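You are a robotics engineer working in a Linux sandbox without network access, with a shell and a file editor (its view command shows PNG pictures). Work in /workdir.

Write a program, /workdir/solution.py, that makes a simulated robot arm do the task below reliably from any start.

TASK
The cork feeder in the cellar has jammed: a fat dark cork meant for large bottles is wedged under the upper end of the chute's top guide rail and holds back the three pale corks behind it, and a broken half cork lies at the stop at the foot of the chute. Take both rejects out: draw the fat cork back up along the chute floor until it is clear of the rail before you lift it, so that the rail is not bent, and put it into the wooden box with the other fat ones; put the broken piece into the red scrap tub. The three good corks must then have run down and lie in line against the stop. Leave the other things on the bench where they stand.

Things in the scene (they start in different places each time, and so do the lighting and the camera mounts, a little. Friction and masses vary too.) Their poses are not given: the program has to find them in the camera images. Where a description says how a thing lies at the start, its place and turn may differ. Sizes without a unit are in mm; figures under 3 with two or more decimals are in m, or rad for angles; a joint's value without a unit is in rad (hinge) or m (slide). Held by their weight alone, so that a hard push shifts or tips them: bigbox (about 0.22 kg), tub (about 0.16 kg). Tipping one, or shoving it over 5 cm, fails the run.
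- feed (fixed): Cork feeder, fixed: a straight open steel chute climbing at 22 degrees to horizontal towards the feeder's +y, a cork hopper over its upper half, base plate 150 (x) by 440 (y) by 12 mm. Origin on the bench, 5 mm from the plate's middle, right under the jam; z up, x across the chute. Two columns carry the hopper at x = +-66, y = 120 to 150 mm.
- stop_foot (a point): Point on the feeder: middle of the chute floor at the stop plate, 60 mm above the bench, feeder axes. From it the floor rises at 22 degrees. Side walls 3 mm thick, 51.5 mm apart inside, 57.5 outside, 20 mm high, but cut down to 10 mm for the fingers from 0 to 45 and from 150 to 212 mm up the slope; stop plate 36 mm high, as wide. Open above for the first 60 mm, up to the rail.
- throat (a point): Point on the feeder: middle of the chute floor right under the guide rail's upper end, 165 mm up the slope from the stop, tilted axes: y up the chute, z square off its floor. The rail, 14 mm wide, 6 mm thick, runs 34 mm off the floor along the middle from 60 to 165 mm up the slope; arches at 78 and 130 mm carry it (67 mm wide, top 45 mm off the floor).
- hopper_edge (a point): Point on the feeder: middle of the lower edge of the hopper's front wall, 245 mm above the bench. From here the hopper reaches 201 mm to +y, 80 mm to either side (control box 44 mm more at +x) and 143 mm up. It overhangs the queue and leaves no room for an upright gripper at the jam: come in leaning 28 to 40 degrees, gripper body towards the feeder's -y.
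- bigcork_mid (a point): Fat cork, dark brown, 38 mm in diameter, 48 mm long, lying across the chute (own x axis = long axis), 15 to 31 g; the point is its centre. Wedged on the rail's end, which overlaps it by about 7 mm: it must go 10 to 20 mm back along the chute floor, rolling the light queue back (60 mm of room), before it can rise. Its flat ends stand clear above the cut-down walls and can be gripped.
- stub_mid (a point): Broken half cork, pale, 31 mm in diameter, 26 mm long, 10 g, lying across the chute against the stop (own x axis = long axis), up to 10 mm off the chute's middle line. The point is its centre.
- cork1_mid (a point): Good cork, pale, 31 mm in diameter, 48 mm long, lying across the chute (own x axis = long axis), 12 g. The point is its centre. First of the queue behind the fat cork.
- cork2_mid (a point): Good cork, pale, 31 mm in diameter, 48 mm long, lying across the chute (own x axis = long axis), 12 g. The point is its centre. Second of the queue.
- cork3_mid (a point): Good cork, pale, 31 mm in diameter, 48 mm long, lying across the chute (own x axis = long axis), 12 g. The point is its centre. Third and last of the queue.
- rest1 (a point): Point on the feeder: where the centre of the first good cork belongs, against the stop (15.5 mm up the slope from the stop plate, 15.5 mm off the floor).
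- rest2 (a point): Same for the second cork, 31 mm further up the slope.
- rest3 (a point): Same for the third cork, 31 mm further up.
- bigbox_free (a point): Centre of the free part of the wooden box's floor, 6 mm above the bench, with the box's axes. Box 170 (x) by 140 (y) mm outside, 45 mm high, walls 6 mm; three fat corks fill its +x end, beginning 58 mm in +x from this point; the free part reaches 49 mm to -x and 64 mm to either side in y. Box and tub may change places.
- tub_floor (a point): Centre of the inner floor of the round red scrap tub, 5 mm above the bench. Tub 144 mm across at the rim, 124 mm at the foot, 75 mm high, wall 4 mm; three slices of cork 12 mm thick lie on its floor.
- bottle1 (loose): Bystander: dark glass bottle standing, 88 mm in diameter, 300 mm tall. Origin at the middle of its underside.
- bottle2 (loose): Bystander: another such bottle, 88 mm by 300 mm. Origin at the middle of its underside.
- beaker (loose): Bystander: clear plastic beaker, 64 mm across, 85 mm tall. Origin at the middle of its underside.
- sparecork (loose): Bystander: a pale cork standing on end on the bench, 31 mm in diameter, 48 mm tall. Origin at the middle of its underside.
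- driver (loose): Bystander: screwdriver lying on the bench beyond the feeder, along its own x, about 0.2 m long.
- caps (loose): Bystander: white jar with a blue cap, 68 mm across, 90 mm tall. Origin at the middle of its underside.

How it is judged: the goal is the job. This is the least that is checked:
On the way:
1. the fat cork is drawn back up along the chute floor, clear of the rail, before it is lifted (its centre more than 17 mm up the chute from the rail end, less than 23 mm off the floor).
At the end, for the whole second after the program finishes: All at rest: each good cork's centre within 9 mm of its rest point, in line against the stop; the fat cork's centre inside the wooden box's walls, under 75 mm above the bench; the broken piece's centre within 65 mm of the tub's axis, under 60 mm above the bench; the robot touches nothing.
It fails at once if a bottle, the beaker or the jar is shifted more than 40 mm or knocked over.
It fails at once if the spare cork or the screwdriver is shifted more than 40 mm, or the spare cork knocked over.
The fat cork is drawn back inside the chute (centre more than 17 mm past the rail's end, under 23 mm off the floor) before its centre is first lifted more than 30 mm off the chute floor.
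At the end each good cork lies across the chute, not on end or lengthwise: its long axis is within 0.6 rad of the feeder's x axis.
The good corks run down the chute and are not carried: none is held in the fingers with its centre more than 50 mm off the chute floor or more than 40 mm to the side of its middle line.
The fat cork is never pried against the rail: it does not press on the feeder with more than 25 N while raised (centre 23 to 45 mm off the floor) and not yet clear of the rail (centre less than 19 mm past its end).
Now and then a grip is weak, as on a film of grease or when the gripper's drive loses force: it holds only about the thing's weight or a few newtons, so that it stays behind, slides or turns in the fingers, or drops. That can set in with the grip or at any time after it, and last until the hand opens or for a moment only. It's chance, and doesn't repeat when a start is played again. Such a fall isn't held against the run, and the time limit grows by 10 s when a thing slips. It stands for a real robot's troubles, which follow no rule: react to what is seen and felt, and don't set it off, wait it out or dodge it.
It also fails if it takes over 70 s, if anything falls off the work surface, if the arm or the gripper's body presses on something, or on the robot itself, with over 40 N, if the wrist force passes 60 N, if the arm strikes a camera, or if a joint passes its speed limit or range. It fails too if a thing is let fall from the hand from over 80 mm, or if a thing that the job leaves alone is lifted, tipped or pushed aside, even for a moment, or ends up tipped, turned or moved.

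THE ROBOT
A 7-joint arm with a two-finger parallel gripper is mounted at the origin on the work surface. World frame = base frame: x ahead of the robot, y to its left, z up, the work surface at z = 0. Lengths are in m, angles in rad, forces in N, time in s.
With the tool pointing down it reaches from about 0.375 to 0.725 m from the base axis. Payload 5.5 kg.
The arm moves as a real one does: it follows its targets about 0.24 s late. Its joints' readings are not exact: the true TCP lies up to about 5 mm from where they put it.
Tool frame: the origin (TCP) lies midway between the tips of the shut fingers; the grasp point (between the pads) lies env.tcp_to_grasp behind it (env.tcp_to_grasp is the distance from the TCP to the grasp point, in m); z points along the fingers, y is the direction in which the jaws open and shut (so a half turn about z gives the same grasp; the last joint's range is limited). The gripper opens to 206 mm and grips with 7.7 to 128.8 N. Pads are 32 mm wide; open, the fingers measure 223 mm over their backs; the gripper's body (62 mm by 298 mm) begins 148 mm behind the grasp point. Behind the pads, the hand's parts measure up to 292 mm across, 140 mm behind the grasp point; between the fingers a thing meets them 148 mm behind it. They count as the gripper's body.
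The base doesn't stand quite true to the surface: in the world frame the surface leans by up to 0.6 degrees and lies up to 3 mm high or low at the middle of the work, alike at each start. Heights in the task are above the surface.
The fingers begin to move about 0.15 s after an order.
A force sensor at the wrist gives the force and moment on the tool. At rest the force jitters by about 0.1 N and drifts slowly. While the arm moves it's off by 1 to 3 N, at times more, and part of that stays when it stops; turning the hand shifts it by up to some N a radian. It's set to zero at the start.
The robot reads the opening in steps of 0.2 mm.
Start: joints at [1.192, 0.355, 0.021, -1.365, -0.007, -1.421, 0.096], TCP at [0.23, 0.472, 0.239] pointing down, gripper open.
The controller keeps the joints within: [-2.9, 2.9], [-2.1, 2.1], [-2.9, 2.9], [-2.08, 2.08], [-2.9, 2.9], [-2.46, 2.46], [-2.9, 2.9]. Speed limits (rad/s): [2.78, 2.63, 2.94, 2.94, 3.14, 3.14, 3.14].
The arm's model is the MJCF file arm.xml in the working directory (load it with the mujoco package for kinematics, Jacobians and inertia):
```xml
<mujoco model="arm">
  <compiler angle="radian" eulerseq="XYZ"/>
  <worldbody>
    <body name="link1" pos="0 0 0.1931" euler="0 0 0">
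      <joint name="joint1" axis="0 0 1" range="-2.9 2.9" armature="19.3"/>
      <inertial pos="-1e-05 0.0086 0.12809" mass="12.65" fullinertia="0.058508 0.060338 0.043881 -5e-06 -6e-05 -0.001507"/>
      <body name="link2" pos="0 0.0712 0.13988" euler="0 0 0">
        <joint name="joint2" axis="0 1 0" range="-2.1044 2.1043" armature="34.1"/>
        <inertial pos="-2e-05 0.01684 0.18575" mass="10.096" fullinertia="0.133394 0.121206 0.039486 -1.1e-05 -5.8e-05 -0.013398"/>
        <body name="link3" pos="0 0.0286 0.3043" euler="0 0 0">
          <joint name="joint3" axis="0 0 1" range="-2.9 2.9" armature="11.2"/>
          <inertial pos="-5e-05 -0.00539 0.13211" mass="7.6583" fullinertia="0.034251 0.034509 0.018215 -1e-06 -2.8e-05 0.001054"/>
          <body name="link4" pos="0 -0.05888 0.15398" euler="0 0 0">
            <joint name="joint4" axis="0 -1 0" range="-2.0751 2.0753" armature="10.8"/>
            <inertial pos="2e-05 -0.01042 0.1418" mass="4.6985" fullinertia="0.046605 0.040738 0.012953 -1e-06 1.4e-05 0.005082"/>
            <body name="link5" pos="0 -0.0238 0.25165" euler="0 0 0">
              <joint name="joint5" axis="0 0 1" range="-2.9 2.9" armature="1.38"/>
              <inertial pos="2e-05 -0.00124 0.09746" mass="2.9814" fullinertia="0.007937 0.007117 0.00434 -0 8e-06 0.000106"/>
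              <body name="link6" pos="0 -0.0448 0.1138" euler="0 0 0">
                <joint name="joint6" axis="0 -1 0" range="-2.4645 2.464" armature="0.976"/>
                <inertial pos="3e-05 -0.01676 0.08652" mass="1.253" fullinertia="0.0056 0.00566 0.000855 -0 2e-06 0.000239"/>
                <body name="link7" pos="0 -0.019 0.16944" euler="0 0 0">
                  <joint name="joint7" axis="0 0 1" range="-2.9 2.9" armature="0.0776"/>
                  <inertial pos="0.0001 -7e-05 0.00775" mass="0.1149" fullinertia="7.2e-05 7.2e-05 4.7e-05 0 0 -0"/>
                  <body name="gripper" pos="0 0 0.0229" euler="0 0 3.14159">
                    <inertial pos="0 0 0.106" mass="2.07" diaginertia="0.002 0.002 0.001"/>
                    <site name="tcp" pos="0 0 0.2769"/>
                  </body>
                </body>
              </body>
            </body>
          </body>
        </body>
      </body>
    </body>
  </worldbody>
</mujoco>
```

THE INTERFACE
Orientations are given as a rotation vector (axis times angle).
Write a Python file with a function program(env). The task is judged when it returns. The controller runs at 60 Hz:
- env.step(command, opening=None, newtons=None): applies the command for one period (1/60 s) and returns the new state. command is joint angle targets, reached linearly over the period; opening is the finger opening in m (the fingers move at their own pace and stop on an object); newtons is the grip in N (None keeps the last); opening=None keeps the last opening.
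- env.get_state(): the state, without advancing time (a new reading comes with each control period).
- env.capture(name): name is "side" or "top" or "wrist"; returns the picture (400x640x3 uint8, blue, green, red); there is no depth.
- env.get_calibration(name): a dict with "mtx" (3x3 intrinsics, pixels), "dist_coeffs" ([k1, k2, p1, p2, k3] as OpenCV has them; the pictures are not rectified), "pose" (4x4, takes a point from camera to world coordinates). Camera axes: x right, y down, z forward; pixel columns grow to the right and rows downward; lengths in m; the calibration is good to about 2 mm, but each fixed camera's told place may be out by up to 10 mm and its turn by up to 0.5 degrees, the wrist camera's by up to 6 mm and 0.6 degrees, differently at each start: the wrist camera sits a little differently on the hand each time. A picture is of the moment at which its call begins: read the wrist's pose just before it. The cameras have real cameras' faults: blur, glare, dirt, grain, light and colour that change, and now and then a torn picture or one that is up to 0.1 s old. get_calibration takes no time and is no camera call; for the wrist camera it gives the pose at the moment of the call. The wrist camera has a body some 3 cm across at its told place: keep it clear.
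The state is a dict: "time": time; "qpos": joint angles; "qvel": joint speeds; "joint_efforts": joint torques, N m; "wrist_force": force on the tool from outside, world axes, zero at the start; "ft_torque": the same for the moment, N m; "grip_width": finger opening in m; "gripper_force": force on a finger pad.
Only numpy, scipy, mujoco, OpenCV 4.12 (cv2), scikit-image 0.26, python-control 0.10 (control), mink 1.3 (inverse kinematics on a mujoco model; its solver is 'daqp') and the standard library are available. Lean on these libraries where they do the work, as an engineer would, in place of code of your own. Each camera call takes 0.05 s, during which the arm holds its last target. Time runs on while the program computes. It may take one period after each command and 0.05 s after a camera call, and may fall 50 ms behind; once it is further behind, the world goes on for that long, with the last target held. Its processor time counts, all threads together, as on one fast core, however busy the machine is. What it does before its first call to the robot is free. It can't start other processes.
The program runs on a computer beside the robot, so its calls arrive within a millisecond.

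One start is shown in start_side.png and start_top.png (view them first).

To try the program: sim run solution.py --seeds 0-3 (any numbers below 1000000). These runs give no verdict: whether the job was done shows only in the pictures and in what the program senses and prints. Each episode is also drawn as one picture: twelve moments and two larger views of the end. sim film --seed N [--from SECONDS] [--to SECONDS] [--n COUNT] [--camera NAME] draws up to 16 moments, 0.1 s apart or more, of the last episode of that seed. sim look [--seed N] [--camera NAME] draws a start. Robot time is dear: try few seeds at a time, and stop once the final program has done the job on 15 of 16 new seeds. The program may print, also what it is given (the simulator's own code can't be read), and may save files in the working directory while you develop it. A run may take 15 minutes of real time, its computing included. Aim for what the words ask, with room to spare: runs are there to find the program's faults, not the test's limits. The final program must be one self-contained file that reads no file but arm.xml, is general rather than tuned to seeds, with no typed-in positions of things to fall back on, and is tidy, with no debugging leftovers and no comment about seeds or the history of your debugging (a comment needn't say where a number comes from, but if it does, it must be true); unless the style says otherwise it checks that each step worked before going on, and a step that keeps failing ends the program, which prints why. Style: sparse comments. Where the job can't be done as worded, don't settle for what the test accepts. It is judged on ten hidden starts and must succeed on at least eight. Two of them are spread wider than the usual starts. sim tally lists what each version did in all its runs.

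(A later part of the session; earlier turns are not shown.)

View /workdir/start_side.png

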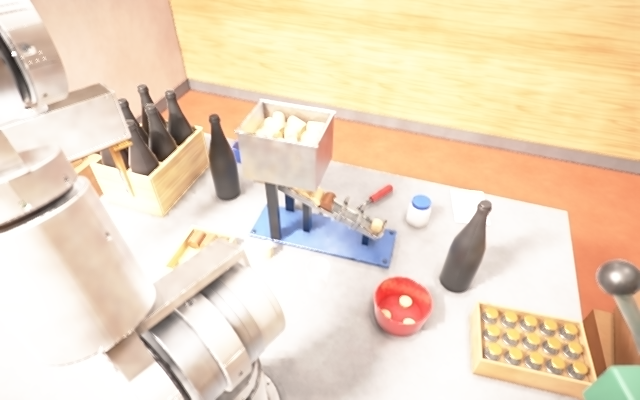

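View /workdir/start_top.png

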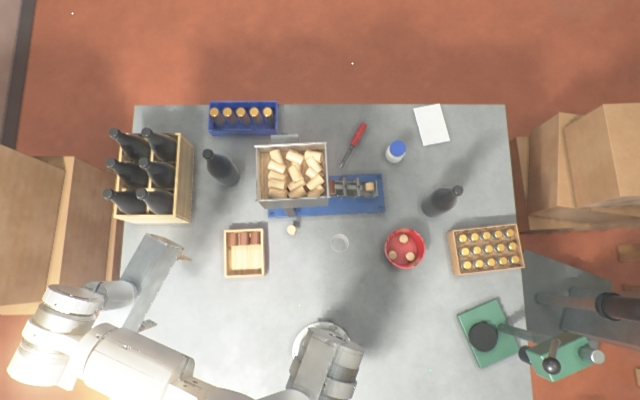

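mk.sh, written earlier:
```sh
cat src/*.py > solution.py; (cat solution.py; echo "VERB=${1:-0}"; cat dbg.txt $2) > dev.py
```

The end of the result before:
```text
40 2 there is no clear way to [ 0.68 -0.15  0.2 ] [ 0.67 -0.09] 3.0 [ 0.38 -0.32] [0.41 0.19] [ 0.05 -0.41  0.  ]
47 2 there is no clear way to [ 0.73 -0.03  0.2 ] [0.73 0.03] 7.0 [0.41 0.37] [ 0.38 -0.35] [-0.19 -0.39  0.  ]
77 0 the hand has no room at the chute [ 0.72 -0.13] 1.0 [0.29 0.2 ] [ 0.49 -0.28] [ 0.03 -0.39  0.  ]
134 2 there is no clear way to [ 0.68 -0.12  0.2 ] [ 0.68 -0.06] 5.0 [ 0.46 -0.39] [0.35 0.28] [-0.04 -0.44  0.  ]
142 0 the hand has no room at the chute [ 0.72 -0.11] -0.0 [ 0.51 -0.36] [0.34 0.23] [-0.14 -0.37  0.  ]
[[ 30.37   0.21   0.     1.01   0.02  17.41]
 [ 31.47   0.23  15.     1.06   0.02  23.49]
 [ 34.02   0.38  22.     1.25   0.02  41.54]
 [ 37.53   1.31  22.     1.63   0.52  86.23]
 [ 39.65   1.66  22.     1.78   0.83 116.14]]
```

```bash
cd /workdir; sh mk.sh 1; sim run dev.py --seeds 0-1
```

```text
seed 0: ran (52.38 s, 1.08 s of it while the program computed)
  peaks (forces smoothed over 0.04 s; joint_speed as a share of its limit): {'wrist_N': 44.7, 'joint_speed': 0.48}
  printed:
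    hand 0.94;   6.1 move [ 0.615 -0.165  0.148] zmax 0.25 F 3.9 w 130.1 g 0.0
    hand 0.93; fit 0.97 z -4.2; feeder 640_6 tub [ 0.429 -0.302 -0.006] box [ 0.322  0.317 -0.006] [[0.65, -0.46], [0.67, 0.37]]
    fit 0.98 z -4.2; find 0.77 [0.001 0.016 0.016] [1. 0. 0.]; find 0.34 [0.014 0.106 0.056] [1. 0. 0.];   8.2 move [ 0.617 -0.151  0.102] zmax 0.15 F 2.0 w 49.0 g 0.0
      9.9 move [ 0.619 -0.141  0.077] zmax 0.10 F 1.3 w 49.0 g 0.0
     10.4 grip 25.9 16.0 [-0.4 -0.5  1.4]
     11.7 move [ 0.615 -0.165  0.143] zmax 0.14 F 1.7 w 25.9 g 16.0
     13.9 move [ 0.429 -0.302  0.05 ] zmax 0.16 F 3.1 w 25.9 g 16.0
     15.4 move [ 0.429 -0.302  0.028] zmax 0.05 F 0.9 w 25.9 g 16.0
     16.9 move [ 0.429 -0.302  0.12 ] zmax 0.12 F 2.8 w 37.9 g 0.0
     18.7 move [ 0.631 -0.052  0.195] zmax 0.21 F 3.1 w 130.1 g 0.0
    fit 0.96 z -4.4; fat [0.1755 0.1883]
     20.2 move [ 0.637 -0.013  0.161] zmax 0.20 F 2.1 w 66.1 g 0.0
     21.9 move [ 0.639 -0.003  0.135] zmax 0.16 F 1.2 w 66.1 g 0.0
     22.5 grip 47.8 22.0 [-0.5 -0.3  1.2]
    fat cork: the hand met something
     24.9 move [ 0.633 -0.039  0.199] zmax 0.20 F 38.2 w 59.8 g 0.0
    fit 0.97 z -4.8; fat [0.1765 0.2867]
     26.8 move [ 0.637 -0.012  0.161] zmax 0.20 F 2.5 w 66.1 g 0.0
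     28.5 move [ 0.639 -0.002  0.135] zmax 0.16 F 1.2 w 66.1 g 0.0
     29.0 grip 47.8 22.0 [-0.2 -0.4  1.4]
    fat cork: the hand met something
     31.4 move [ 0.633 -0.038  0.199] zmax 0.20 F 44.4 w 59.8 g 0.0
    fit 0.94 z -4.9; fat [0.176 0.275]
     33.3 move [ 0.637 -0.013  0.161] zmax 0.20 F 2.5 w 66.1 g 0.0
     35.0 move [ 0.639 -0.002  0.135] zmax 0.16 F 1.5 w 66.1 g 0.0
     35.6 grip 47.8 22.0 [-0.3 -0.4  1.2]
    fat cork: the hand met something
     38.0 move [ 0.633 -0.039  0.199] zmax 0.20 F 46.4 w 59.8 g 0.0
    fit 0.98 z -4.8; fat [0.176  0.2592]
     39.9 move [ 0.637 -0.012  0.161] zmax 0.20 F 2.6 w 66.1 g 0.0
     41.6 move [ 0.639 -0.002  0.135] zmax 0.16 F 1.2 w 66.1 g 0.0
     42.1 grip 47.8 22.0 [-0.2 -0.3  1.2]
    fat cork: the hand met something
     44.5 move [ 0.633 -0.038  0.199] zmax 0.20 F 42.2 w 59.8 g 0.0
    fit 0.97 z -4.8; fat [0.176 0.255]
     46.4 move [ 0.637 -0.012  0.161] zmax 0.20 F 2.3 w 66.1 g 0.0
     48.1 move [ 0.639 -0.002  0.135] zmax 0.16 F 1.3 w 66.1 g 0.0
     48.6 grip 47.8 22.0 [-0.2 -0.3  1.3]
    fat cork: the hand met something
     51.1 move [ 0.633 -0.038  0.199] zmax 0.20 F 39.9 w 59.8 g 0.0
    stopped: the fat cork could not be put away in 5 attempts
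seed 1: ran (59.68 s, 2.42 s of it while the program computed)
  peaks (forces smoothed over 0.04 s; joint_speed as a share of its limit): {'wrist_N': 39.77, 'joint_speed': 0.52}
  printed:
    hand 0.89;   7.0 move [ 0.541 -0.177  0.148] zmax 0.29 F 3.6 w 130.1 g 0.0
    hand 0.95; fit 0.99 z -5.2; feeder 532_-21 tub [ 0.34   0.347 -0.007] box [ 0.367 -0.345 -0.007] [[0.61, -0.43], [0.62, 0.38]]
    fit 0.99 z -5.2; find 0.96 [0.005 0.016 0.016] [1. 0. 0.]; find 0.34 [0.01  0.108 0.056] [0. 1. 0.];   9.1 move [ 0.557 -0.179  0.102] zmax 0.15 F 1.8 w 49.0 g 0.0
     10.8 move [ 0.556 -0.168  0.076] zmax 0.10 F 0.9 w 49.0 g 0.0
     11.3 grip 25.9 16.0 [ 0.5 -0.2  0.3]
     12.6 move [ 0.558 -0.192  0.143] zmax 0.14 F 1.9 w 25.9 g 16.0
     18.4 move [0.339 0.347 0.05 ] zmax 0.29 F 2.9 w 25.9 g 16.0
     19.9 move [0.339 0.347 0.028] zmax 0.05 F 0.8 w 25.9 g 16.0
     21.4 move [0.339 0.347 0.12 ] zmax 0.12 F 2.7 w 37.9 g 0.0
     26.4 move [ 0.539 -0.079  0.194] zmax 0.45 F 3.9 w 130.1 g 0.0
    fit 1.00 z -5.2; fat [0.1765 0.3436]
     27.7 move [ 0.534 -0.04   0.161] zmax 0.19 F 1.5 w 66.1 g 0.0
     29.4 move [ 0.533 -0.03   0.135] zmax 0.16 F 1.0 w 66.1 g 0.0
     30.0 grip 47.8 22.0 [ 0.6 -0.2  0.5]
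    fat cork: the hand met something
     32.4 move [ 0.537 -0.066  0.199] zmax 0.20 F 40.3 w 59.8 g 0.0
    fit 0.89 z -5.2; fat [0.177  0.3551]
     34.2 move [ 0.534 -0.04   0.161] zmax 0.20 F 1.9 w 66.1 g 0.0
     36.0 move [ 0.533 -0.029  0.135] zmax 0.16 F 1.0 w 66.1 g 0.0
     36.5 grip 47.8 22.0 [ 0.2 -0.2  0.5]
    fat cork: the hand met something
     38.9 move [ 0.537 -0.066  0.199] zmax 0.20 F 39.8 w 59.8 g 0.0
    fit 0.96 z -5.5; fat [0.1775 0.3795]
     40.7 move [ 0.534 -0.039  0.161] zmax 0.20 F 2.1 w 66.1 g 0.0
     42.5 move [ 0.533 -0.029  0.135] zmax 0.16 F 0.8 w 66.1 g 0.0
     43.0 grip 47.8 22.0 [ 0.4 -0.4  0.4]
    fat cork: the hand met something
     45.4 move [ 0.537 -0.066  0.199] zmax 0.20 F 39.9 w 59.8 g 0.0
    fit 1.00 z -5.2; fat [0.1765 0.356 ]
     47.2 move [ 0.534 -0.04   0.161] zmax 0.20 F 2.5 w 66.1 g 0.0
     49.0 move [ 0.533 -0.03   0.135] zmax 0.16 F 1.1 w 66.1 g 0.0
     49.5 grip 47.8 22.0 [ 0.3 -0.4  0.5]
    fat cork: the hand met something
     51.9 move [ 0.537 -0.066  0.199] zmax 0.20 F 41.6 w 59.8 g 0.0
    fit 0.93 z -5.3; fat [0.177  0.3532]
     53.7 move [ 0.534 -0.04   0.161] zmax 0.20 F 1.9 w 66.1 g 0.0
     55.5 move [ 0.533 -0.029  0.135] zmax 0.16 F 0.7 w 66.1 g 0.0
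     56.0 grip 47.8 22.0 [ 0.2 -0.3  0.6]
    fat cork: the hand met something
     58.4 move [ 0.537 -0.066  0.199] zmax 0.20 F 41.7 w 59.8 g 0.0
    stopped: the fat cork could not be put away in 5 attempts
seed 0 drawn, picture: /workdir/pics/film_11_0.png
seed 1 drawn, picture: /workdir/pics/film_11_1.png
2 run
```

```bash
cd /workdir; sim film --seed 1 --from 29.9 --to 31.0 --n 12 --camera wrist; cat > x.txt <<'E'
def _run(self):
    arm=self.arm
    arm.step(LOOK_WIDTH);self.travel(self.foot_view());self.retry(self.measure_feeder)
    self.inspect(self.in_chute(0, 0.15, 0.09, FAT_LEAN))
    self.grip_in_chute(FAT,0,.1735,.016,30)
    C=self.scene.chute;n=[0]
    def lg(r,s,*a):
        n[0]+=1
        if n[0]%4==0:print(_t(),(apply(inv(C),s.fk(s.q)[:3,3])*1e3).round(1),(apply(inv(C),s.tcp[:3,3])*1e3).round(1),(s.state['wrist_force']@C[:3,:3]).round(1),(s.state['ft_torque']@C[:3,:3]).round(2),round(s.width*1e3,1))
    _wrap(Arm,'step',lg)
    try: arm.move(self.in_chute(0,.1885,.016,30),.008,30)
    finally: self.wrist_view()
Job.run=_run
E
sh mk.sh 1 x.txt; sim run dev.py --seeds 1-1
```

```text
picture: /workdir/pics/part_0_1.png
seed 1: ran (15.18 s, 1.65 s of it while the program computed)
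  peaks (forces smoothed over 0.04 s; joint_speed as a share of its limit): {'wrist_N': 34.06, 'joint_speed': 0.52}
  printed:
    hand 0.87;   7.0 move [ 0.541 -0.177  0.148] zmax 0.29 F 3.7 w 130.1 g 0.0
    hand 0.95; fit 0.99 z -5.2; feeder 532_-21 tub [ 0.34   0.347 -0.007] box [ 0.367 -0.345 -0.007] [[0.61, -0.43], [0.62, 0.38]]
      8.7 move [ 0.539 -0.079  0.194] zmax 0.20 F 3.0 w 130.1 g 0.0
    fit 1.00 z -5.3;  10.3 move [ 0.534 -0.04   0.161] zmax 0.19 F 1.7 w 66.1 g 0.0
     12.0 move [ 0.533 -0.03   0.135] zmax 0.16 F 0.9 w 66.1 g 0.0
     12.6 grip 47.8 22.0 [ 0.5 -0.3  0.4]
     12.6 [  0.  173.5  16. ] [  0.  173.4  16.1] [ 0.6 -0.2  0.6] [-1.18 -0.06 -0.01] 47.8
     12.7 [  0.  173.5  16. ] [  0.  173.4  16.1] [ 0.5 -0.2  0.5] [-1.18 -0.06 -0.01] 47.8
     12.8 [  0.  173.6  16. ] [  0.  173.4  16.1] [ 0.4 -0.2  0.5] [-1.19 -0.06 -0.01] 47.8
     12.8 [  0.  173.7  16. ] [  0.  173.4  16.1] [ 0.6 -0.2  0.5] [-1.19 -0.05 -0.01] 47.8
     12.9 [  0.  173.8  16. ] [  0.  173.4  16.1] [ 0.6 -0.2  0.6] [-1.19 -0.05 -0.01] 47.8
     12.9 [  0. 174.  16.] [  0.  173.4  16.1] [ 0.4 -0.1  0.7] [-1.19 -0.06 -0.01] 47.8
     13.0 [  0.  174.1  16. ] [ -0.  173.4  16.1] [ 1.3 -0.5  1.8] [-1.19 -0.29 -0.04] 47.8
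     13.1 [  0.  174.4  16. ] [  0.  173.5  16. ] [ 0.2 -1.1  7.1] [-1.18  0.03  0.01] 47.8
     13.2 [  0.  174.6  16. ] [ -0.  173.5  15.9] [-1.1 -3.2 10.4] [-1.69  0.42  0.07] 47.8
     13.2 [  0.  174.9  16. ] [  0.  173.5  15.9] [-1.7 -4.3 11.8] [-1.92  0.64  0.1 ] 47.8
     13.3 [  0.  175.2  16. ] [  0.  173.6  15.9] [-2.4 -4.9 12.8] [-2.12  0.87  0.13] 47.8
     13.3 [  0.  175.5  16. ] [  0.  173.6  15.9] [-1.7 -4.6 14.8] [-1.91  0.65  0.09] 47.8
     13.4 [  0.  175.9  16. ] [1.000e-01 1.737e+02 1.580e+01] [-3.  -6.2 20.7] [-2.14  1.04  0.15] 47.8
     13.5 [  0.  176.3  16. ] [1.000e-01 1.737e+02 1.580e+01] [-3.2 -7.4 25.4] [-2.27  1.08  0.16] 47.8
     13.6 [  0.  176.7  16. ] [1.000e-01 1.737e+02 1.570e+01] [-3.7 -8.3 28.6] [-2.46  1.28  0.18] 47.8
     13.6 [1.000e-01 1.747e+02 1.580e+01] [1.000e-01 1.737e+02 1.570e+01] [-3.3 -7.9 31.8] [-2.19  1.15  0.17] 47.8
     13.7 [1.000e-01 1.737e+02 1.570e+01] [1.000e-01 1.737e+02 1.570e+01] [-2.5 -7.1 33.6] [-1.88  0.95  0.14] 47.8
    stopped: the hand met something
seed 1 drawn, picture: /workdir/pics/film_12_1.png
1 run
```

```bash
cd /workdir; sed -i 's/0.048, 22)/0.048, 12)/; s/0.026, 16)/0.026, 12)/' src/e_models.py
sed -i 's/try: arm.move.*/try: arm.follow([self.in_chute(0,.1735+d,.016+.002*np.tanh(d\/.003),30) for d in np.linspace(0,.015,11)],.02,30)/; s/    C=self.scene.chute;n/    np.set_printoptions(suppress=True);C=self.scene.chute;n/; s/finally: self.wrist_view()/finally: fat_cork_place(self.wrist_view(),C)\n    arm.move(self.in_chute(0,.1885,.09,30),.09,20)/' x.txt; sh mk.sh 0 x.txt; sim run dev.py --seeds 0-1
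```

```text
seed 0: ran (16.74 s, 0.92 s of it while the program computed)
  peaks (forces smoothed over 0.04 s; joint_speed as a share of its limit): {'wrist_N': 26.23, 'joint_speed': 0.48}
  printed:
    hand 0.94; hand 0.92; fit 0.98 z -4.3; feeder 640_6 tub [ 0.429 -0.302 -0.006] box [ 0.322  0.317 -0.006] [[0.65, -0.46], [0.67, 0.37]]
    fit 0.99 z -4.8;  11.8 grip 47.8 12.0 [-0.5 -0.3  1.1]
     11.8 [  0.  173.5  16. ] [  0.  173.1  16.2] [-0.3  0.1  1.3] [-1.15 -0.02  0.01] 47.8
     11.9 [  0.  173.6  16.1] [  0.  173.1  16.2] [-0.2 -0.1  1.2] [-1.15 -0.01  0.01] 47.8
     12.0 [  0.  173.9  16.2] [  0.  173.1  16.2] [-0.3 -0.   1.2] [-1.15 -0.01 -0.  ] 47.8
     12.0 [  0.  174.2  16.5] [  0.  173.1  16.2] [-0.4 -0.1  1.2] [-1.15 -0.02  0.01] 47.8
     12.1 [  0.  174.8  16.8] [  0.  173.1  16.2] [-0.2  0.1  1.2] [-1.15 -0.01  0.01] 47.8
     12.2 [ -0.  175.4  17.1] [  0.  173.1  16.2] [-0.3 -0.8  2. ] [-1.35 -0.03 -0.  ] 47.8
     12.2 [ -0.  176.3  17.5] [  0.  173.3  16.1] [-0.4 -2.1  5.6] [-1.53 -0.05  0.01] 47.8
     12.3 [  0.  177.2  17.7] [ -0.  173.5  16. ] [-0.3 -3.1 10. ] [-1.72 -0.04  0.01] 47.8
     12.4 [ -0.  178.3  17.8] [ -0.  173.6  16. ] [-0.1 -4.8 14.9] [-2.   -0.07  0.03] 47.8
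     12.4 [ -0.  179.4  17.9] [ -0.  173.9  15.9] [-0.3 -5.4 21.7] [-1.92 -0.07  0.02] 47.8
     12.5 [  0.  180.5  18. ] [ -0.1 174.3  15.8] [ 0.2 -3.3 24.9] [-1.15 -0.1  -0.03] 47.8
     12.6 [  0.  181.7  18. ] [ -0.2 174.8  15.5] [-1.1 -5.1 23.7] [-1.75 -0.23 -0.08] 47.8
     12.6 [ -0.  182.8  18. ] [ -0.2 175.4  15.4] [-0.2 -9.9 23.6] [-3.44 -0.16 -0.06] 47.8
     12.7 [ -0.  183.9  18. ] [ -0.2 176.2  15.4] [  0.  -10.1  20.8] [-3.37 -0.34 -0.12] 47.8
     12.8 [  0.  184.9  18. ] [ -0.3 177.2  15.4] [-0.1 -9.4 18.3] [-3.19 -0.23 -0.1 ] 47.8
     12.8 [ -0.  185.8  18. ] [ -0.3 178.4  15.5] [-0.  -8.1 17. ] [-3.09 -0.24 -0.1 ] 47.8
     12.9 [ -0.  186.6  18. ] [ -0.3 179.5  15.5] [-0.1 -8.2 15.8] [-3.   -0.24 -0.09] 47.8
     13.0 [  0.  187.3  18. ] [ -0.3 180.6  15.5] [ 0.2 -7.3 14.7] [-2.77 -0.23 -0.09] 47.8
     13.0 [  0.  187.9  18. ] [ -0.4 181.7  15.5] [ 0.1 -6.9 13.6] [-2.72 -0.23 -0.09] 47.8
     13.1 [  0.  188.2  18. ] [ -0.4 182.5  15.5] [ 0.1 -6.4 12.6] [-2.66 -0.22 -0.09] 47.8
     13.2 [  0.  188.5  18. ] [ -0.4 183.3  15.5] [ 0.  -6.  12.1] [-2.61 -0.22 -0.09] 47.8
     13.2 [ -0.  188.5  18. ] [ -0.4 184.   15.5] [-0.2 -5.8 11.6] [-2.53 -0.22 -0.09] 47.8
     13.3 [ -0.  188.5  18. ] [ -0.5 184.4  15.5] [ 0.3 -5.7 11.6] [-2.51 -0.36 -0.11] 47.8
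     13.4 [ -0.  188.5  18. ] [ -0.5 184.7  15.5] [-0.7 -7.2 14.1] [-2.83 -0.05 -0.08] 47.8
     13.4 [ -0.  188.5  18. ] [ -0.5 184.8  15.5] [-0.6 -5.9 13.1] [-2.5  -0.11 -0.08] 47.8
     13.5 [ -0.  188.5  18. ] [ -0.4 184.8  15.5] [-0.7 -6.9 12.9] [-2.76 -0.1  -0.08] 47.8
    fat [0.187  0.2113]
     13.7 [ -0.  188.5  18. ] [ -0.4 184.9  15.5] [-0.7 -7.2 13.3] [-2.84 -0.07 -0.08] 47.8
     13.8 [  0.  188.5  18.1] [ -0.4 184.8  15.5] [-0.7 -7.2 13.3] [-2.84 -0.08 -0.07] 47.8
     13.8 [  0.  188.5  18.8] [ -0.5 184.9  15.5] [-0.7 -7.2 13.2] [-2.83 -0.08 -0.08] 47.8
     13.9 [  0.  188.5  20.3] [ -0.4 184.9  15.5] [-0.6 -5.4 13.4] [-2.31 -0.11 -0.07] 47.8
     14.0 [  0.  188.5  22.4] [ -0.4 184.9  15.5] [-0.6 -5.5 12. ] [-2.38 -0.15 -0.08] 47.8
     14.0 [  0.  188.5  25.2] [ -0.4 185.   15.6] [-0.7 -2.2  3.2] [-1.78  0.   -0.02] 47.8
     14.1 [  0.  188.5  28.6] [ -0.3 185.3  15.9] [-0.3 -0.5  0.1] [-1.29  0.    0.02] 47.8
     14.2 [  0.  188.5  32.4] [ -1.3 186.5  17. ] [-0.5 -0.2 -0.4] [-1.3  -0.02  0.01] 47.8
     14.2 [ -0.  188.5  36.8] [ -2.3 188.6  19.5] [ 1.9 -0.8 -1.2] [-1.43 -0.83 -0.09] 47.8
     14.3 [ -0.  188.5  41.4] [ -2.  190.8  23.5] [-0.8  0.6 -0.1] [-1.2   0.04  0.02] 47.8
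     14.4 [ -0.  188.5  46.4] [ -1.  192.5  28.3] [-0.1  0.1  0.6] [-1.15  0.    0.01] 47.8
     14.4 [ -0.  188.5  51.5] [ -0.  193.1  33.5] [-0.2  0.3 -0.6] [-1.17 -0.01  0.01] 47.8
     14.5 [ -0.  188.5  56.6] [  0.4 192.6  38.7] [-0.1  0.9  1. ] [-1.15 -0.01  0.  ] 47.8
     14.6 [ -0.  188.5  61.7] [  0.4 191.1  43.9] [-0.4 -0.2  0.5] [-1.21  0.01  0.01] 47.8
     14.6 [ -0.  188.5  66.6] [  0.2 190.   49. ] [-0.4 -0.4  0.2] [-1.21  0.02  0.01] 47.8
     14.7 [ -0.  188.5  71.3] [  0.3 189.3  54.1] [-0.5 -0.1  0.4] [-1.2   0.01  0.01] 47.8
     14.8 [  0.  188.5  75.6] [  0.3 188.9  59.2] [-0.1  0.1  1.1] [-1.19  0.01  0.01] 47.8
     14.8 [  0.  188.5  79.5] [  0.4 188.7  64.2] [-0.7 -0.  -0.1] [-1.19  0.02  0.  ] 47.8
     14.9 [  0.  188.5  82.8] [  0.4 188.6  68.9] [-0.8 -0.6  0.2] [-1.19  0.01  0.01] 47.8
     15.0 [  0.  188.5  85.6] [  0.5 188.6  73.2] [-0.7  0.3  0.3] [-1.18  0.01  0.01] 47.8
     15.0 [  0.  188.5  87.7] [  0.4 188.5  77.2] [-0.8 -0.1  0.5] [-1.18  0.02  0.01] 47.8
     15.1 [  0.  188.5  89.2] [  0.4 188.6  80.6] [-0.6  0.5  0.8] [-1.19  0.01  0.01] 47.8
     15.2 [  0.  188.5  89.9] [  0.4 188.5  83.5] [-0.5  0.3  0.7] [-1.18  0.02  0.01] 47.8
     15.2 [ -0.  188.5  90. ] [  0.3 188.5  85.8] [-0.1  0.3  0.3] [-1.18  0.01  0.01] 47.8
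     15.3 [ -0.  188.5  90. ] [  0.3 188.5  87.5] [-0.6 -0.   0.5] [-1.17  0.02  0.01] 47.8
     15.4 [ -0.  188.5  90. ] [  0.2 188.5  88.5] [-0.1 -0.1  0.6] [-1.18  0.01  0.01] 47.8
     15.4 [ -0.  188.5  90. ] [ -0.  188.5  89. ] [-0.3  0.   0.4] [-1.19  0.01  0.  ] 47.8
    done: both rejects are put away and the good corks lie against the stop
seed 1: ran (17.52 s, 1.63 s of it while the program computed)
  peaks (forces smoothed over 0.04 s; joint_speed as a share of its limit): {'wrist_N': 22.97, 'joint_speed': 0.52}
  printed:
    hand 0.87; hand 0.95; fit 0.99 z -5.1; feeder 532_-21 tub [ 0.34   0.347 -0.006] box [ 0.367 -0.345 -0.007] [[0.61, -0.43], [0.62, 0.38]]
    fit 1.00 z -5.2;  12.5 grip 47.8 12.0 [ 0.6 -0.4  0.2]
     12.6 [  0.  173.5  16. ] [ -0.1 173.3  16.1] [ 0.5 -0.3  0.5] [-1.2  -0.08 -0.01] 47.8
     12.7 [  0.  173.6  16.1] [ -0.  173.3  16.1] [ 0.5 -0.2  0.5] [-1.2  -0.08 -0.01] 47.8
     12.7 [  0.  173.9  16.2] [ -0.1 173.2  16.1] [ 0.5 -0.2  0.6] [-1.2  -0.08 -0.01] 47.8
     12.8 [  0.  174.2  16.5] [ -0.1 173.3  16.1] [ 0.7 -0.2  0.5] [-1.21 -0.07 -0.01] 47.8
     12.9 [  0.  174.8  16.8] [ -0.1 173.3  16.1] [ 0.5 -0.3  0.5] [-1.2  -0.07 -0.01] 47.8
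     12.9 [ -0.  175.4  17.1] [ -0.1 173.2  16.1] [ 0.5 -0.2  0.5] [-1.21 -0.08 -0.01] 47.8
     13.0 [ -0.  176.3  17.5] [ -0.1 173.4  16.1] [ 0.4 -2.9  6.1] [-1.74 -0.03 -0.  ] 47.8
     13.1 [  0.  177.2  17.7] [ -0.  173.6  16. ] [-1.3 -4.8 12.3] [-2.07  0.53  0.1 ] 47.8
     13.1 [  0.  178.3  17.8] [ -0.  173.8  15.9] [-2.  -5.8 16.2] [-2.25  0.72  0.13] 47.8
     13.2 [  0.  179.4  17.9] [  0.1 173.9  15.9] [-2.3 -7.  21. ] [-2.34  0.78  0.15] 47.8
     13.3 [  0.  180.5  18. ] [  0.1 174.2  15.9] [ 0.7 -8.8 20.1] [-2.69 -0.03  0.02] 47.8
     13.3 [  0.  181.7  18. ] [ -0.  174.9  15.9] [ 2.3 -5.9 15.5] [-2.32 -0.6  -0.07] 47.8
     13.4 [  0.  182.8  18. ] [ -0.3 176.   15.9] [ 2.2 -7.  16.3] [-2.44 -0.55 -0.06] 47.8
     13.5 [  0.  183.9  18. ] [ -0.4 177.2  15.9] [ 1.1 -6.2 16.6] [-2.37 -0.31 -0.02] 47.8
     13.5 [  0.  184.9  18. ] [ -0.5 178.2  15.9] [ 1.3 -5.7 15.2] [-2.26 -0.33 -0.03] 47.8
     13.6 [ -0.  185.8  18. ] [ -0.6 179.3  15.9] [ 1.4 -6.2 15. ] [-2.24 -0.35 -0.02] 47.8
     13.7 [ -0.  186.6  18. ] [ -0.8 180.3  15.9] [ 1.1 -6.3 14.9] [-2.29 -0.16  0.  ] 47.8
     13.7 [  0.  187.3  18. ] [ -0.8 181.5  15.9] [ 0.7 -5.8 15.1] [-2.2  -0.14 -0.01] 47.8
     13.8 [  0.  187.9  18. ] [ -0.8 182.4  15.9] [ 0.7 -5.8 15.2] [-2.23 -0.13  0.01] 47.8
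     13.9 [  0.  188.2  18. ] [ -0.8 183.3  15.9] [ 0.8 -5.3 14.8] [-2.15 -0.11  0.  ] 47.8
     13.9 [  0.  188.5  18. ] [ -0.8 184.   15.9] [ 0.4 -5.2 14.9] [-2.16 -0.1   0.  ] 47.8
     14.0 [  0.  188.5  18. ] [ -0.9 184.6  15.9] [ 0.5 -5.2 14.9] [-2.1  -0.09  0.01] 47.8
     14.1 [  0.  188.5  18. ] [ -0.9 185.1  15.9] [ 0.5 -5.  15.1] [-2.08 -0.13  0.01] 47.8
     14.1 [  0.  188.5  18. ] [ -0.8 185.4  15.9] [ 0.5 -5.6 14.9] [-2.26 -0.1   0.02] 47.8
     14.2 [  0.  188.5  18. ] [ -0.9 185.6  15.9] [ 1.3 -5.5 14.6] [-2.17 -0.34 -0.03] 47.8
     14.3 [  0.  188.5  18. ] [ -0.9 185.7  15.9] [ 1.1 -4.7 14.7] [-1.91 -0.28 -0.01] 47.8
    fat [0.1885 0.5058]
     14.5 [  0.  188.5  18. ] [ -0.9 185.8  15.9] [ 1.3 -5.7 14.2] [-2.26 -0.35 -0.03] 47.8
     14.6 [  0.  188.5  18.1] [ -0.9 185.7  15.9] [ 1.4 -5.7 14.3] [-2.28 -0.37 -0.03] 47.8
     14.6 [  0.  188.5  18.8] [ -0.9 185.8  15.9] [ 1.4 -5.7 14.2] [-2.29 -0.38 -0.03] 47.8
     14.7 [  0.  188.5  20.3] [ -0.9 185.8  15.9] [-0.7 -4.7 13.9] [-1.97  0.27  0.06] 47.8
     14.8 [  0.  188.5  22.4] [ -0.9 185.9  15.9] [-0.3 -3.2 11.5] [-1.61  0.19  0.06] 47.8
     14.8 [  0.  188.5  25.2] [ -0.8 186.1  16. ] [-0.9 -2.5  8. ] [-1.58  0.35  0.07] 47.8
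     14.9 [  0.  188.5  28.6] [ -0.6 186.4  16.1] [ 0.1 -1.3  2.7] [-1.4   0.1   0.03] 47.8
     14.9 [  0.  188.5  32.4] [ -1.3 187.6  16.8] [ 0.  -1.1 -1.5] [-1.34 -0.02 -0.  ] 47.8
     15.0 [ -0.  188.5  36.8] [ -2.1 189.6  19.2] [-0.3 -0.8 -1.2] [-1.3   0.01  0.01] 47.8
     15.1 [ -0.  188.5  41.4] [ -1.2 191.   23.2] [ 0.4  0.  -0.8] [-1.21  0.    0.  ] 47.8
     15.2 [ -0.  188.5  46.4] [  0.3 191.7  28.2] [ 0.4 -0.3 -0.7] [-1.19 -0.03  0.  ] 47.8
     15.2 [ -0.  188.5  51.5] [  1.4 191.8  33.5] [ 0.1 -0.1 -1.1] [-1.22 -0.03 -0.  ] 47.8
     15.3 [ -0.  188.5  56.6] [  1.8 191.6  38.8] [ 0.4  0.3 -0.9] [-1.23 -0.01  0.  ] 47.8
     15.3 [ -0.  188.5  61.7] [  1.7 191.2  44. ] [ 0.9 -0.2 -0.4] [-1.2  -0.02 -0.  ] 47.8
     15.4 [ -0.  188.5  66.6] [  1.1 190.2  49. ] [ 0.6 -0.3  0.1] [-1.24  0.02  0.01] 47.8
     15.5 [ -0.  188.5  71.3] [  0.7 189.4  54.1] [ 0.1 -0.5 -0.2] [-1.23  0.01  0.02] 47.8
     15.6 [  0.  188.5  75.6] [  0.6 189.   59.2] [-0.   0.  -0.6] [-1.22  0.01 -0.  ] 47.8
     15.6 [  0.  188.5  79.5] [  0.6 188.7  64.1] [ 0.1 -0.2 -0.5] [-1.22 -0.    0.01] 47.8
     15.7 [  0.  188.5  82.8] [  0.6 188.6  68.8] [ 0.2 -0.  -1.1] [-1.22  0.    0.  ] 47.8
     15.8 [  0.  188.5  85.6] [  0.5 188.5  73.2] [ 0.3  0.2 -1.3] [-1.21  0.    0.  ] 47.8
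     15.8 [  0.  188.5  87.7] [  0.5 188.5  77.1] [ 0.2 -0.4 -0.9] [-1.22  0.01 -0.  ] 47.8
     15.9 [  0.  188.5  89.2] [  0.5 188.5  80.6] [ 0.1 -0.1 -0.4] [-1.21  0.    0.  ] 47.8
     15.9 [  0.  188.5  89.9] [  0.4 188.4  83.4] [ 0.4 -0.2 -0.1] [-1.22  0.01 -0.  ] 47.8
     16.0 [ -0.  188.5  90. ] [  0.3 188.4  85.8] [ 0.3 -0.2 -0.2] [-1.21  0.    0.01] 47.8
     16.1 [ -0.  188.5  90. ] [  0.3 188.4  87.4] [ 0.1 -0.5 -0.4] [-1.21  0.01  0.01] 47.8
     16.1 [ -0.  188.5  90. ] [  0.2 188.4  88.4] [ 0.4 -0.1 -0.3] [-1.21  0.    0.  ] 47.8
     16.2 [ -0.  188.5  90. ] [  0.  188.5  89. ] [ 0.1 -0.3 -0.5] [-1.21  0.01  0.  ] 47.8
    done: both rejects are put away and the good corks lie against the stop
seed 0 drawn, picture: /workdir/pics/film_14_0.png
seed 1 drawn, picture: /workdir/pics/film_14_1.png
2 run
```

```bash
cd /workdir; cat > x.txt <<'E'
def _run(self):
    arm=self.arm;np.set_printoptions(suppress=True)
    arm.step(LOOK_WIDTH);self.travel(self.foot_view());self.retry(self.measure_feeder)
    self.inspect(self.in_chute(0, 0.15, 0.09, FAT_LEAN))
    arm.step(.066);arm.move(self.in_chute(0,.171,.075,30),.2);arm.move(self.in_chute(0,.171,.044,30),.2);arm.lower(self.in_chute(0,.171,.0155,30))
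    C=self.scene.chute;n=[0]
    def lg(r,s,*a):
        n[0]+=1
        if n[0]%8==0:print(_t(),(apply(inv(C),s.fk(s.q)[:3,3])*1e3).round(1),(apply(inv(C),s.tcp[:3,3])*1e3).round(1),(s.state['wrist_force']@C[:3,:3]).round(1),((s.q-s.state['qpos'])*1e3).round(1))
    _wrap(Arm,'step',lg)
    arm.move(self.in_chute(0,.1745,.017,30),.05);arm.wait(.5);arm.settle();arm.grip(12,.04,.06)
    arm.follow([self.in_chute(0,.1745+d,.017+.002*np.tanh(d/.004),30) for d in np.linspace(0,.015,11)],.02,30)
    fat_cork_place(self.wrist_view(),C)
Job.run=_run
E
sh mk.sh 0 x.txt; sim run dev.py --seeds 0-1
```

```text
seed 0: ran (16.64 s, 0.96 s of it while the program computed)
  peaks (forces smoothed over 0.04 s; joint_speed as a share of its limit): {'wrist_N': 2.68, 'joint_speed': 0.48}
  printed:
    hand 0.94; hand 0.92; fit 0.97 z -4.3; feeder 640_6 tub [ 0.43  -0.302 -0.006] box [ 0.322  0.317 -0.006] [[0.65, -0.46], [0.67, 0.37]]
    fit 0.98 z -4.9;  11.9 [  0.  171.6  15.7] [  0.1 170.6  15.9] [-0.3  0.1  0.7] [ 0.7 -0.5  0.9 -0.2 -0.1 -0.   0.9]
     12.1 [  0.  173.7  16.7] [  0.  170.7  15.8] [-0.2  0.1  0.5] [ 2.7 -2.9  1.4  0.4 -0.3 -1.3  4.7]
     12.2 [  0.  174.5  17. ] [ -0.1 171.4  15.5] [-0.3 -0.1  0.6] [ 2.2 -3.7  1.6  0.6 -0.4 -1.7  5.2]
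     12.3 [  0.  174.5  17. ] [ -0.2 172.4  15.1] [-0.4  0.3  0.5] [ 0.7 -3.7  1.6  0.6 -0.4 -1.7  2.5]
     12.5 [  0.  174.5  17. ] [ -0.3 172.7  14.9] [-0.6  0.2  0.5] [ 0.  -3.7  1.6  0.5 -0.4 -1.7  1.1]
     12.6 [  0.  174.5  17. ] [ -0.2 172.8  15.1] [-0.5  0.2  0.3] [ 0.  -3.5  1.6  0.6 -0.4 -1.7  0.5]
     12.7 [  0.  174.5  17. ] [  0.1 173.6  15.9] [-0.4  0.2  0.6] [ 0.  -1.8  0.8  0.6 -0.4 -1.7  0.2]
     12.9 [  0.  174.5  17. ] [  0.4 174.2  16.6] [-0.4  0.1  0.4] [ 0.  -0.4  0.2  0.6 -0.4 -1.7  0.1]
     13.0 [  0.  174.5  17. ] [  0.5 174.3  16.7] [-0.2  0.1  0.7] [ 0.  -0.1  0.2  0.6 -0.4 -1.7  0.1]
     13.1 [  0.  174.5  17. ] [  0.5 174.3  16.8] [-0.3  0.1  0.6] [ 0.  -0.1  0.2  0.6 -0.4 -1.7  0. ]
     13.3 [  0.  174.5  17. ] [  0.4 174.3  16.8] [-0.3  0.2  0.1] [ 0.  -0.1  0.2  0.6 -0.4 -1.6  0. ]
     13.4 [  0.  174.5  17. ] [ -0.  174.5  16.8] [-0.  -0.   0.3] [ 0.  -0.   0.2  0.6 -0.4 -0.6  0. ]
     13.4 grip 47.8 12.0 [-0.2 -0.2  0.2]
     13.5 [  0.  174.6  17. ] [ -0.1 174.5  16.8] [-0.2 -0.1  0.3] [ 0.1 -0.1  0.1  0.6 -0.4 -0.4  0.2]
     13.7 [  0.  175.2  17.3] [ -0.2 174.5  16.9] [-0.2 -0.1  0.3] [ 0.7 -0.7  0.4  0.8 -0.5 -0.6  1.2]
     13.8 [ -0.  176.4  17.9] [ -0.3 174.9  17. ] [-0.5 -0.7  0.5] [ 1.9 -1.7  0.2  1.1 -0.6 -1.   2.6]
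     13.9 [  0.  178.   18.4] [ -0.4 175.9  17.2] [-0.4 -0.4  0.5] [ 2.9 -2.5  0.   1.4 -0.6 -1.1  3.9]
     14.1 [ -0.  180.1  18.8] [ -0.6 177.2  17.6] [-0.5  0.1  0.4] [ 3.9 -2.9  0.1  1.3 -0.4 -0.6  5. ]
     14.2 [  0.  182.4  18.9] [ -0.6 179.   18.1] [-0.4 -0.3  0.4] [ 4.8 -3.   0.1  0.9 -0.2  0.1  5.5]
     14.3 [ -0.  184.6  19. ] [ -0.4 180.9  18.5] [-0.4 -0.2  0.3] [ 5.2 -2.9  0.2  0.2  0.2  0.7  5.6]
     14.5 [ -0.  186.6  19. ] [ -0.2 183.1  18.9] [-0.3 -0.4  0.4] [ 5.  -2.7  0.2 -0.7  0.4  1.2  5.3]
     14.6 [  0.  188.2  19. ] [ -0.2 185.1  19.1] [-0.3 -0.2  0.2] [ 4.2 -2.2  0.1 -1.   0.7  1.6  4.5]
     14.7 [  0.  189.2  19. ] [ -0.2 186.9  19.3] [-0.4 -0.4  0.5] [ 3.1 -1.6  0.1 -1.3  0.8  1.8  3.3]
     14.9 [ -0.  189.5  19. ] [ -0.2 188.2  19.4] [-0.5 -0.4  0.3] [ 1.7 -0.9  0.1 -1.4  0.9  1.9  1.9]
     15.0 [ -0.  189.5  19. ] [ -0.2 189.   19.4] [-0.3 -0.2  0.5] [ 0.6 -0.3 -0.  -1.4  0.8  1.9  0.7]
     15.1 [ -0.  189.5  19. ] [ -0.2 189.5  19.4] [-0.5 -0.3  0.6] [ 0.3 -0.1 -0.5 -1.4  0.8  1.9  0.3]
    fat [0.19  0.267]
    done: both rejects are put away and the good corks lie against the stop
seed 1: ran (17.38 s, 1.63 s of it while the program computed)
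  peaks (forces smoothed over 0.04 s; joint_speed as a share of its limit): {'wrist_N': 2.33, 'joint_speed': 0.52}
  printed:
    hand 0.87; hand 0.97; fit 0.99 z -5.2; feeder 532_-21 tub [ 0.34   0.347 -0.007] box [ 0.367 -0.345 -0.007] [[0.61, -0.43], [0.62, 0.38]]
    fit 1.00 z -5.3;  12.7 [  0.  171.6  15.7] [ -0.  170.6  15.8] [ 0.3  0.2 -0. ] [ 0.6 -0.8  0.9 -0.8  0.1  0.1  0.7]
     12.8 [  0.  173.7  16.7] [ -0.2 170.8  15.7] [0.4 0.1 0.1] [ 2.3 -4.4  1.6 -1.9  0.2 -0.9  3.9]
     12.9 [  0.  174.5  17. ] [ -0.5 171.5  15.2] [0.6 0.2 0.1] [ 1.9 -5.7  1.9 -1.4  0.2 -1.1  4.9]
     13.1 [  0.  174.5  17. ] [ -0.8 172.4  14.6] [ 0.4  0.1 -0.1] [ 0.6 -5.7  1.8 -0.4  0.  -1.2  2.3]
     13.2 [  0.  174.5  17. ] [ -0.7 172.8  15. ] [ 0.2 -0.1  0. ] [ 0.1 -4.5  1.9 -0.1  0.  -1.2  1.1]
     13.3 [  0.  174.5  17. ] [ -0.  173.6  16.2] [ 0.6  0.2 -0.2] [ 0.  -1.9  0.9 -0.   0.  -1.2  0.5]
     13.5 [  0.  174.5  17. ] [  0.3 174.   16.8] [ 0.4  0.  -0. ] [ 0.  -0.5  0.2 -0.1  0.  -1.2  0.2]
     13.6 [  0.  174.5  17. ] [  0.4 174.   16.9] [ 0.4  0.1 -0.1] [ 0.1 -0.2  0.2 -0.1  0.1 -1.2  0.1]
     13.7 [  0.  174.5  17. ] [  0.4 174.1  16.9] [ 0.4  0.1 -0.2] [ 0.  -0.2  0.1 -0.1  0.  -1.2  0.1]
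     13.9 [  0.  174.5  17. ] [  0.5 174.2  16.9] [ 0.5  0.1 -0.3] [ 0.  -0.1  0.  -0.1  0.  -1.1  0. ]
     14.0 [  0.  174.5  17. ] [  0.5 174.1  17. ] [ 0.8  0.1 -0.9] [ 0.1 -0.   0.  -0.1  0.  -1.2  0. ]
     14.1 [  0.  174.5  17. ] [  0.5 174.1  17. ] [ 0.3  0.2 -0.5] [ 0.   0.   0.  -0.1  0.  -1.2  0. ]
     14.2 grip 47.8 12.0 [ 0.4  0.3 -0.4]
     14.3 [  0.  174.6  17. ] [  0.5 174.1  17. ] [ 0.4  0.1 -0.5] [ 0.1 -0.2  0.1 -0.1  0.  -1.2  0.1]
     14.4 [  0.  175.2  17.3] [  0.5 174.1  17. ] [ 0.4  0.1 -0.5] [ 0.6 -1.2  0.3 -0.5  0.  -1.5  1.1]
     14.5 [ -0.  176.4  17.9] [  0.4 174.3  17.1] [ 0.7 -0.3 -1.1] [ 1.5 -2.8  0.8 -0.9  0.1 -2.   2.2]
     14.7 [  0.  178.   18.4] [ -0.  175.6  17.5] [ 0.5 -0.4 -0.5] [ 2.4 -3.8  0.6 -1.5  0.4 -1.   3.3]
     14.8 [  0.  180.1  18.8] [  0.1 177.   18. ] [ 0.5 -0.5 -0.6] [ 3.5 -4.7  0.1 -2.9  1.1 -0.2  4. ]
     14.9 [  0.  182.4  18.9] [  0.2 178.9  18.5] [ 0.2 -0.4 -0.5] [ 4.4 -5.1  0.1 -4.1  0.9  0.8  4.4]
     15.1 [ -0.  184.6  19. ] [ -0.1 181.   18.8] [ 0.4 -0.4 -0.3] [ 4.8 -5.2  0.1 -4.6  1.2  1.8  4.5]
     15.2 [ -0.  186.6  19. ] [ -0.4 183.3  19. ] [ 0.3 -0.8 -0.7] [ 4.6 -4.8  0.1 -4.4  1.2  2.7  4.2]
     15.3 [  0.  188.2  19. ] [ -0.8 185.7  19. ] [ 0.4 -0.6 -0.7] [ 3.9 -4.1  0.1 -3.8  1.   3.5  3.5]
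     15.5 [  0.  189.2  19. ] [ -1.1 187.7  19.1] [ 0.4 -0.6 -0.5] [ 2.9 -2.9  0.1 -2.8  0.8  4.   2.6]
     15.6 [  0.  189.5  19. ] [ -1.4 189.2  19.2] [ 0.3 -0.6 -0.5] [ 1.6 -1.6  0.1 -1.6  0.4  4.1  1.5]
     15.7 [  0.  189.5  19. ] [ -0.9 189.6  19.1] [ 0.3 -0.3 -0.8] [ 0.6 -0.6  0.1 -0.5  0.2  2.4  0.6]
     15.9 [  0.  189.5  19. ] [ -0.5 189.6  19. ] [ 0.1 -0.5 -0.5] [ 0.2 -0.3  0.1 -0.2  0.1  1.3  0.2]
    fat [0.1905 0.5494]
    done: both rejects are put away and the good corks lie against the stop
seed 0 drawn, picture: /workdir/pics/film_16_0.png
seed 1 drawn, picture: /workdir/pics/film_16_1.png
2 run
```

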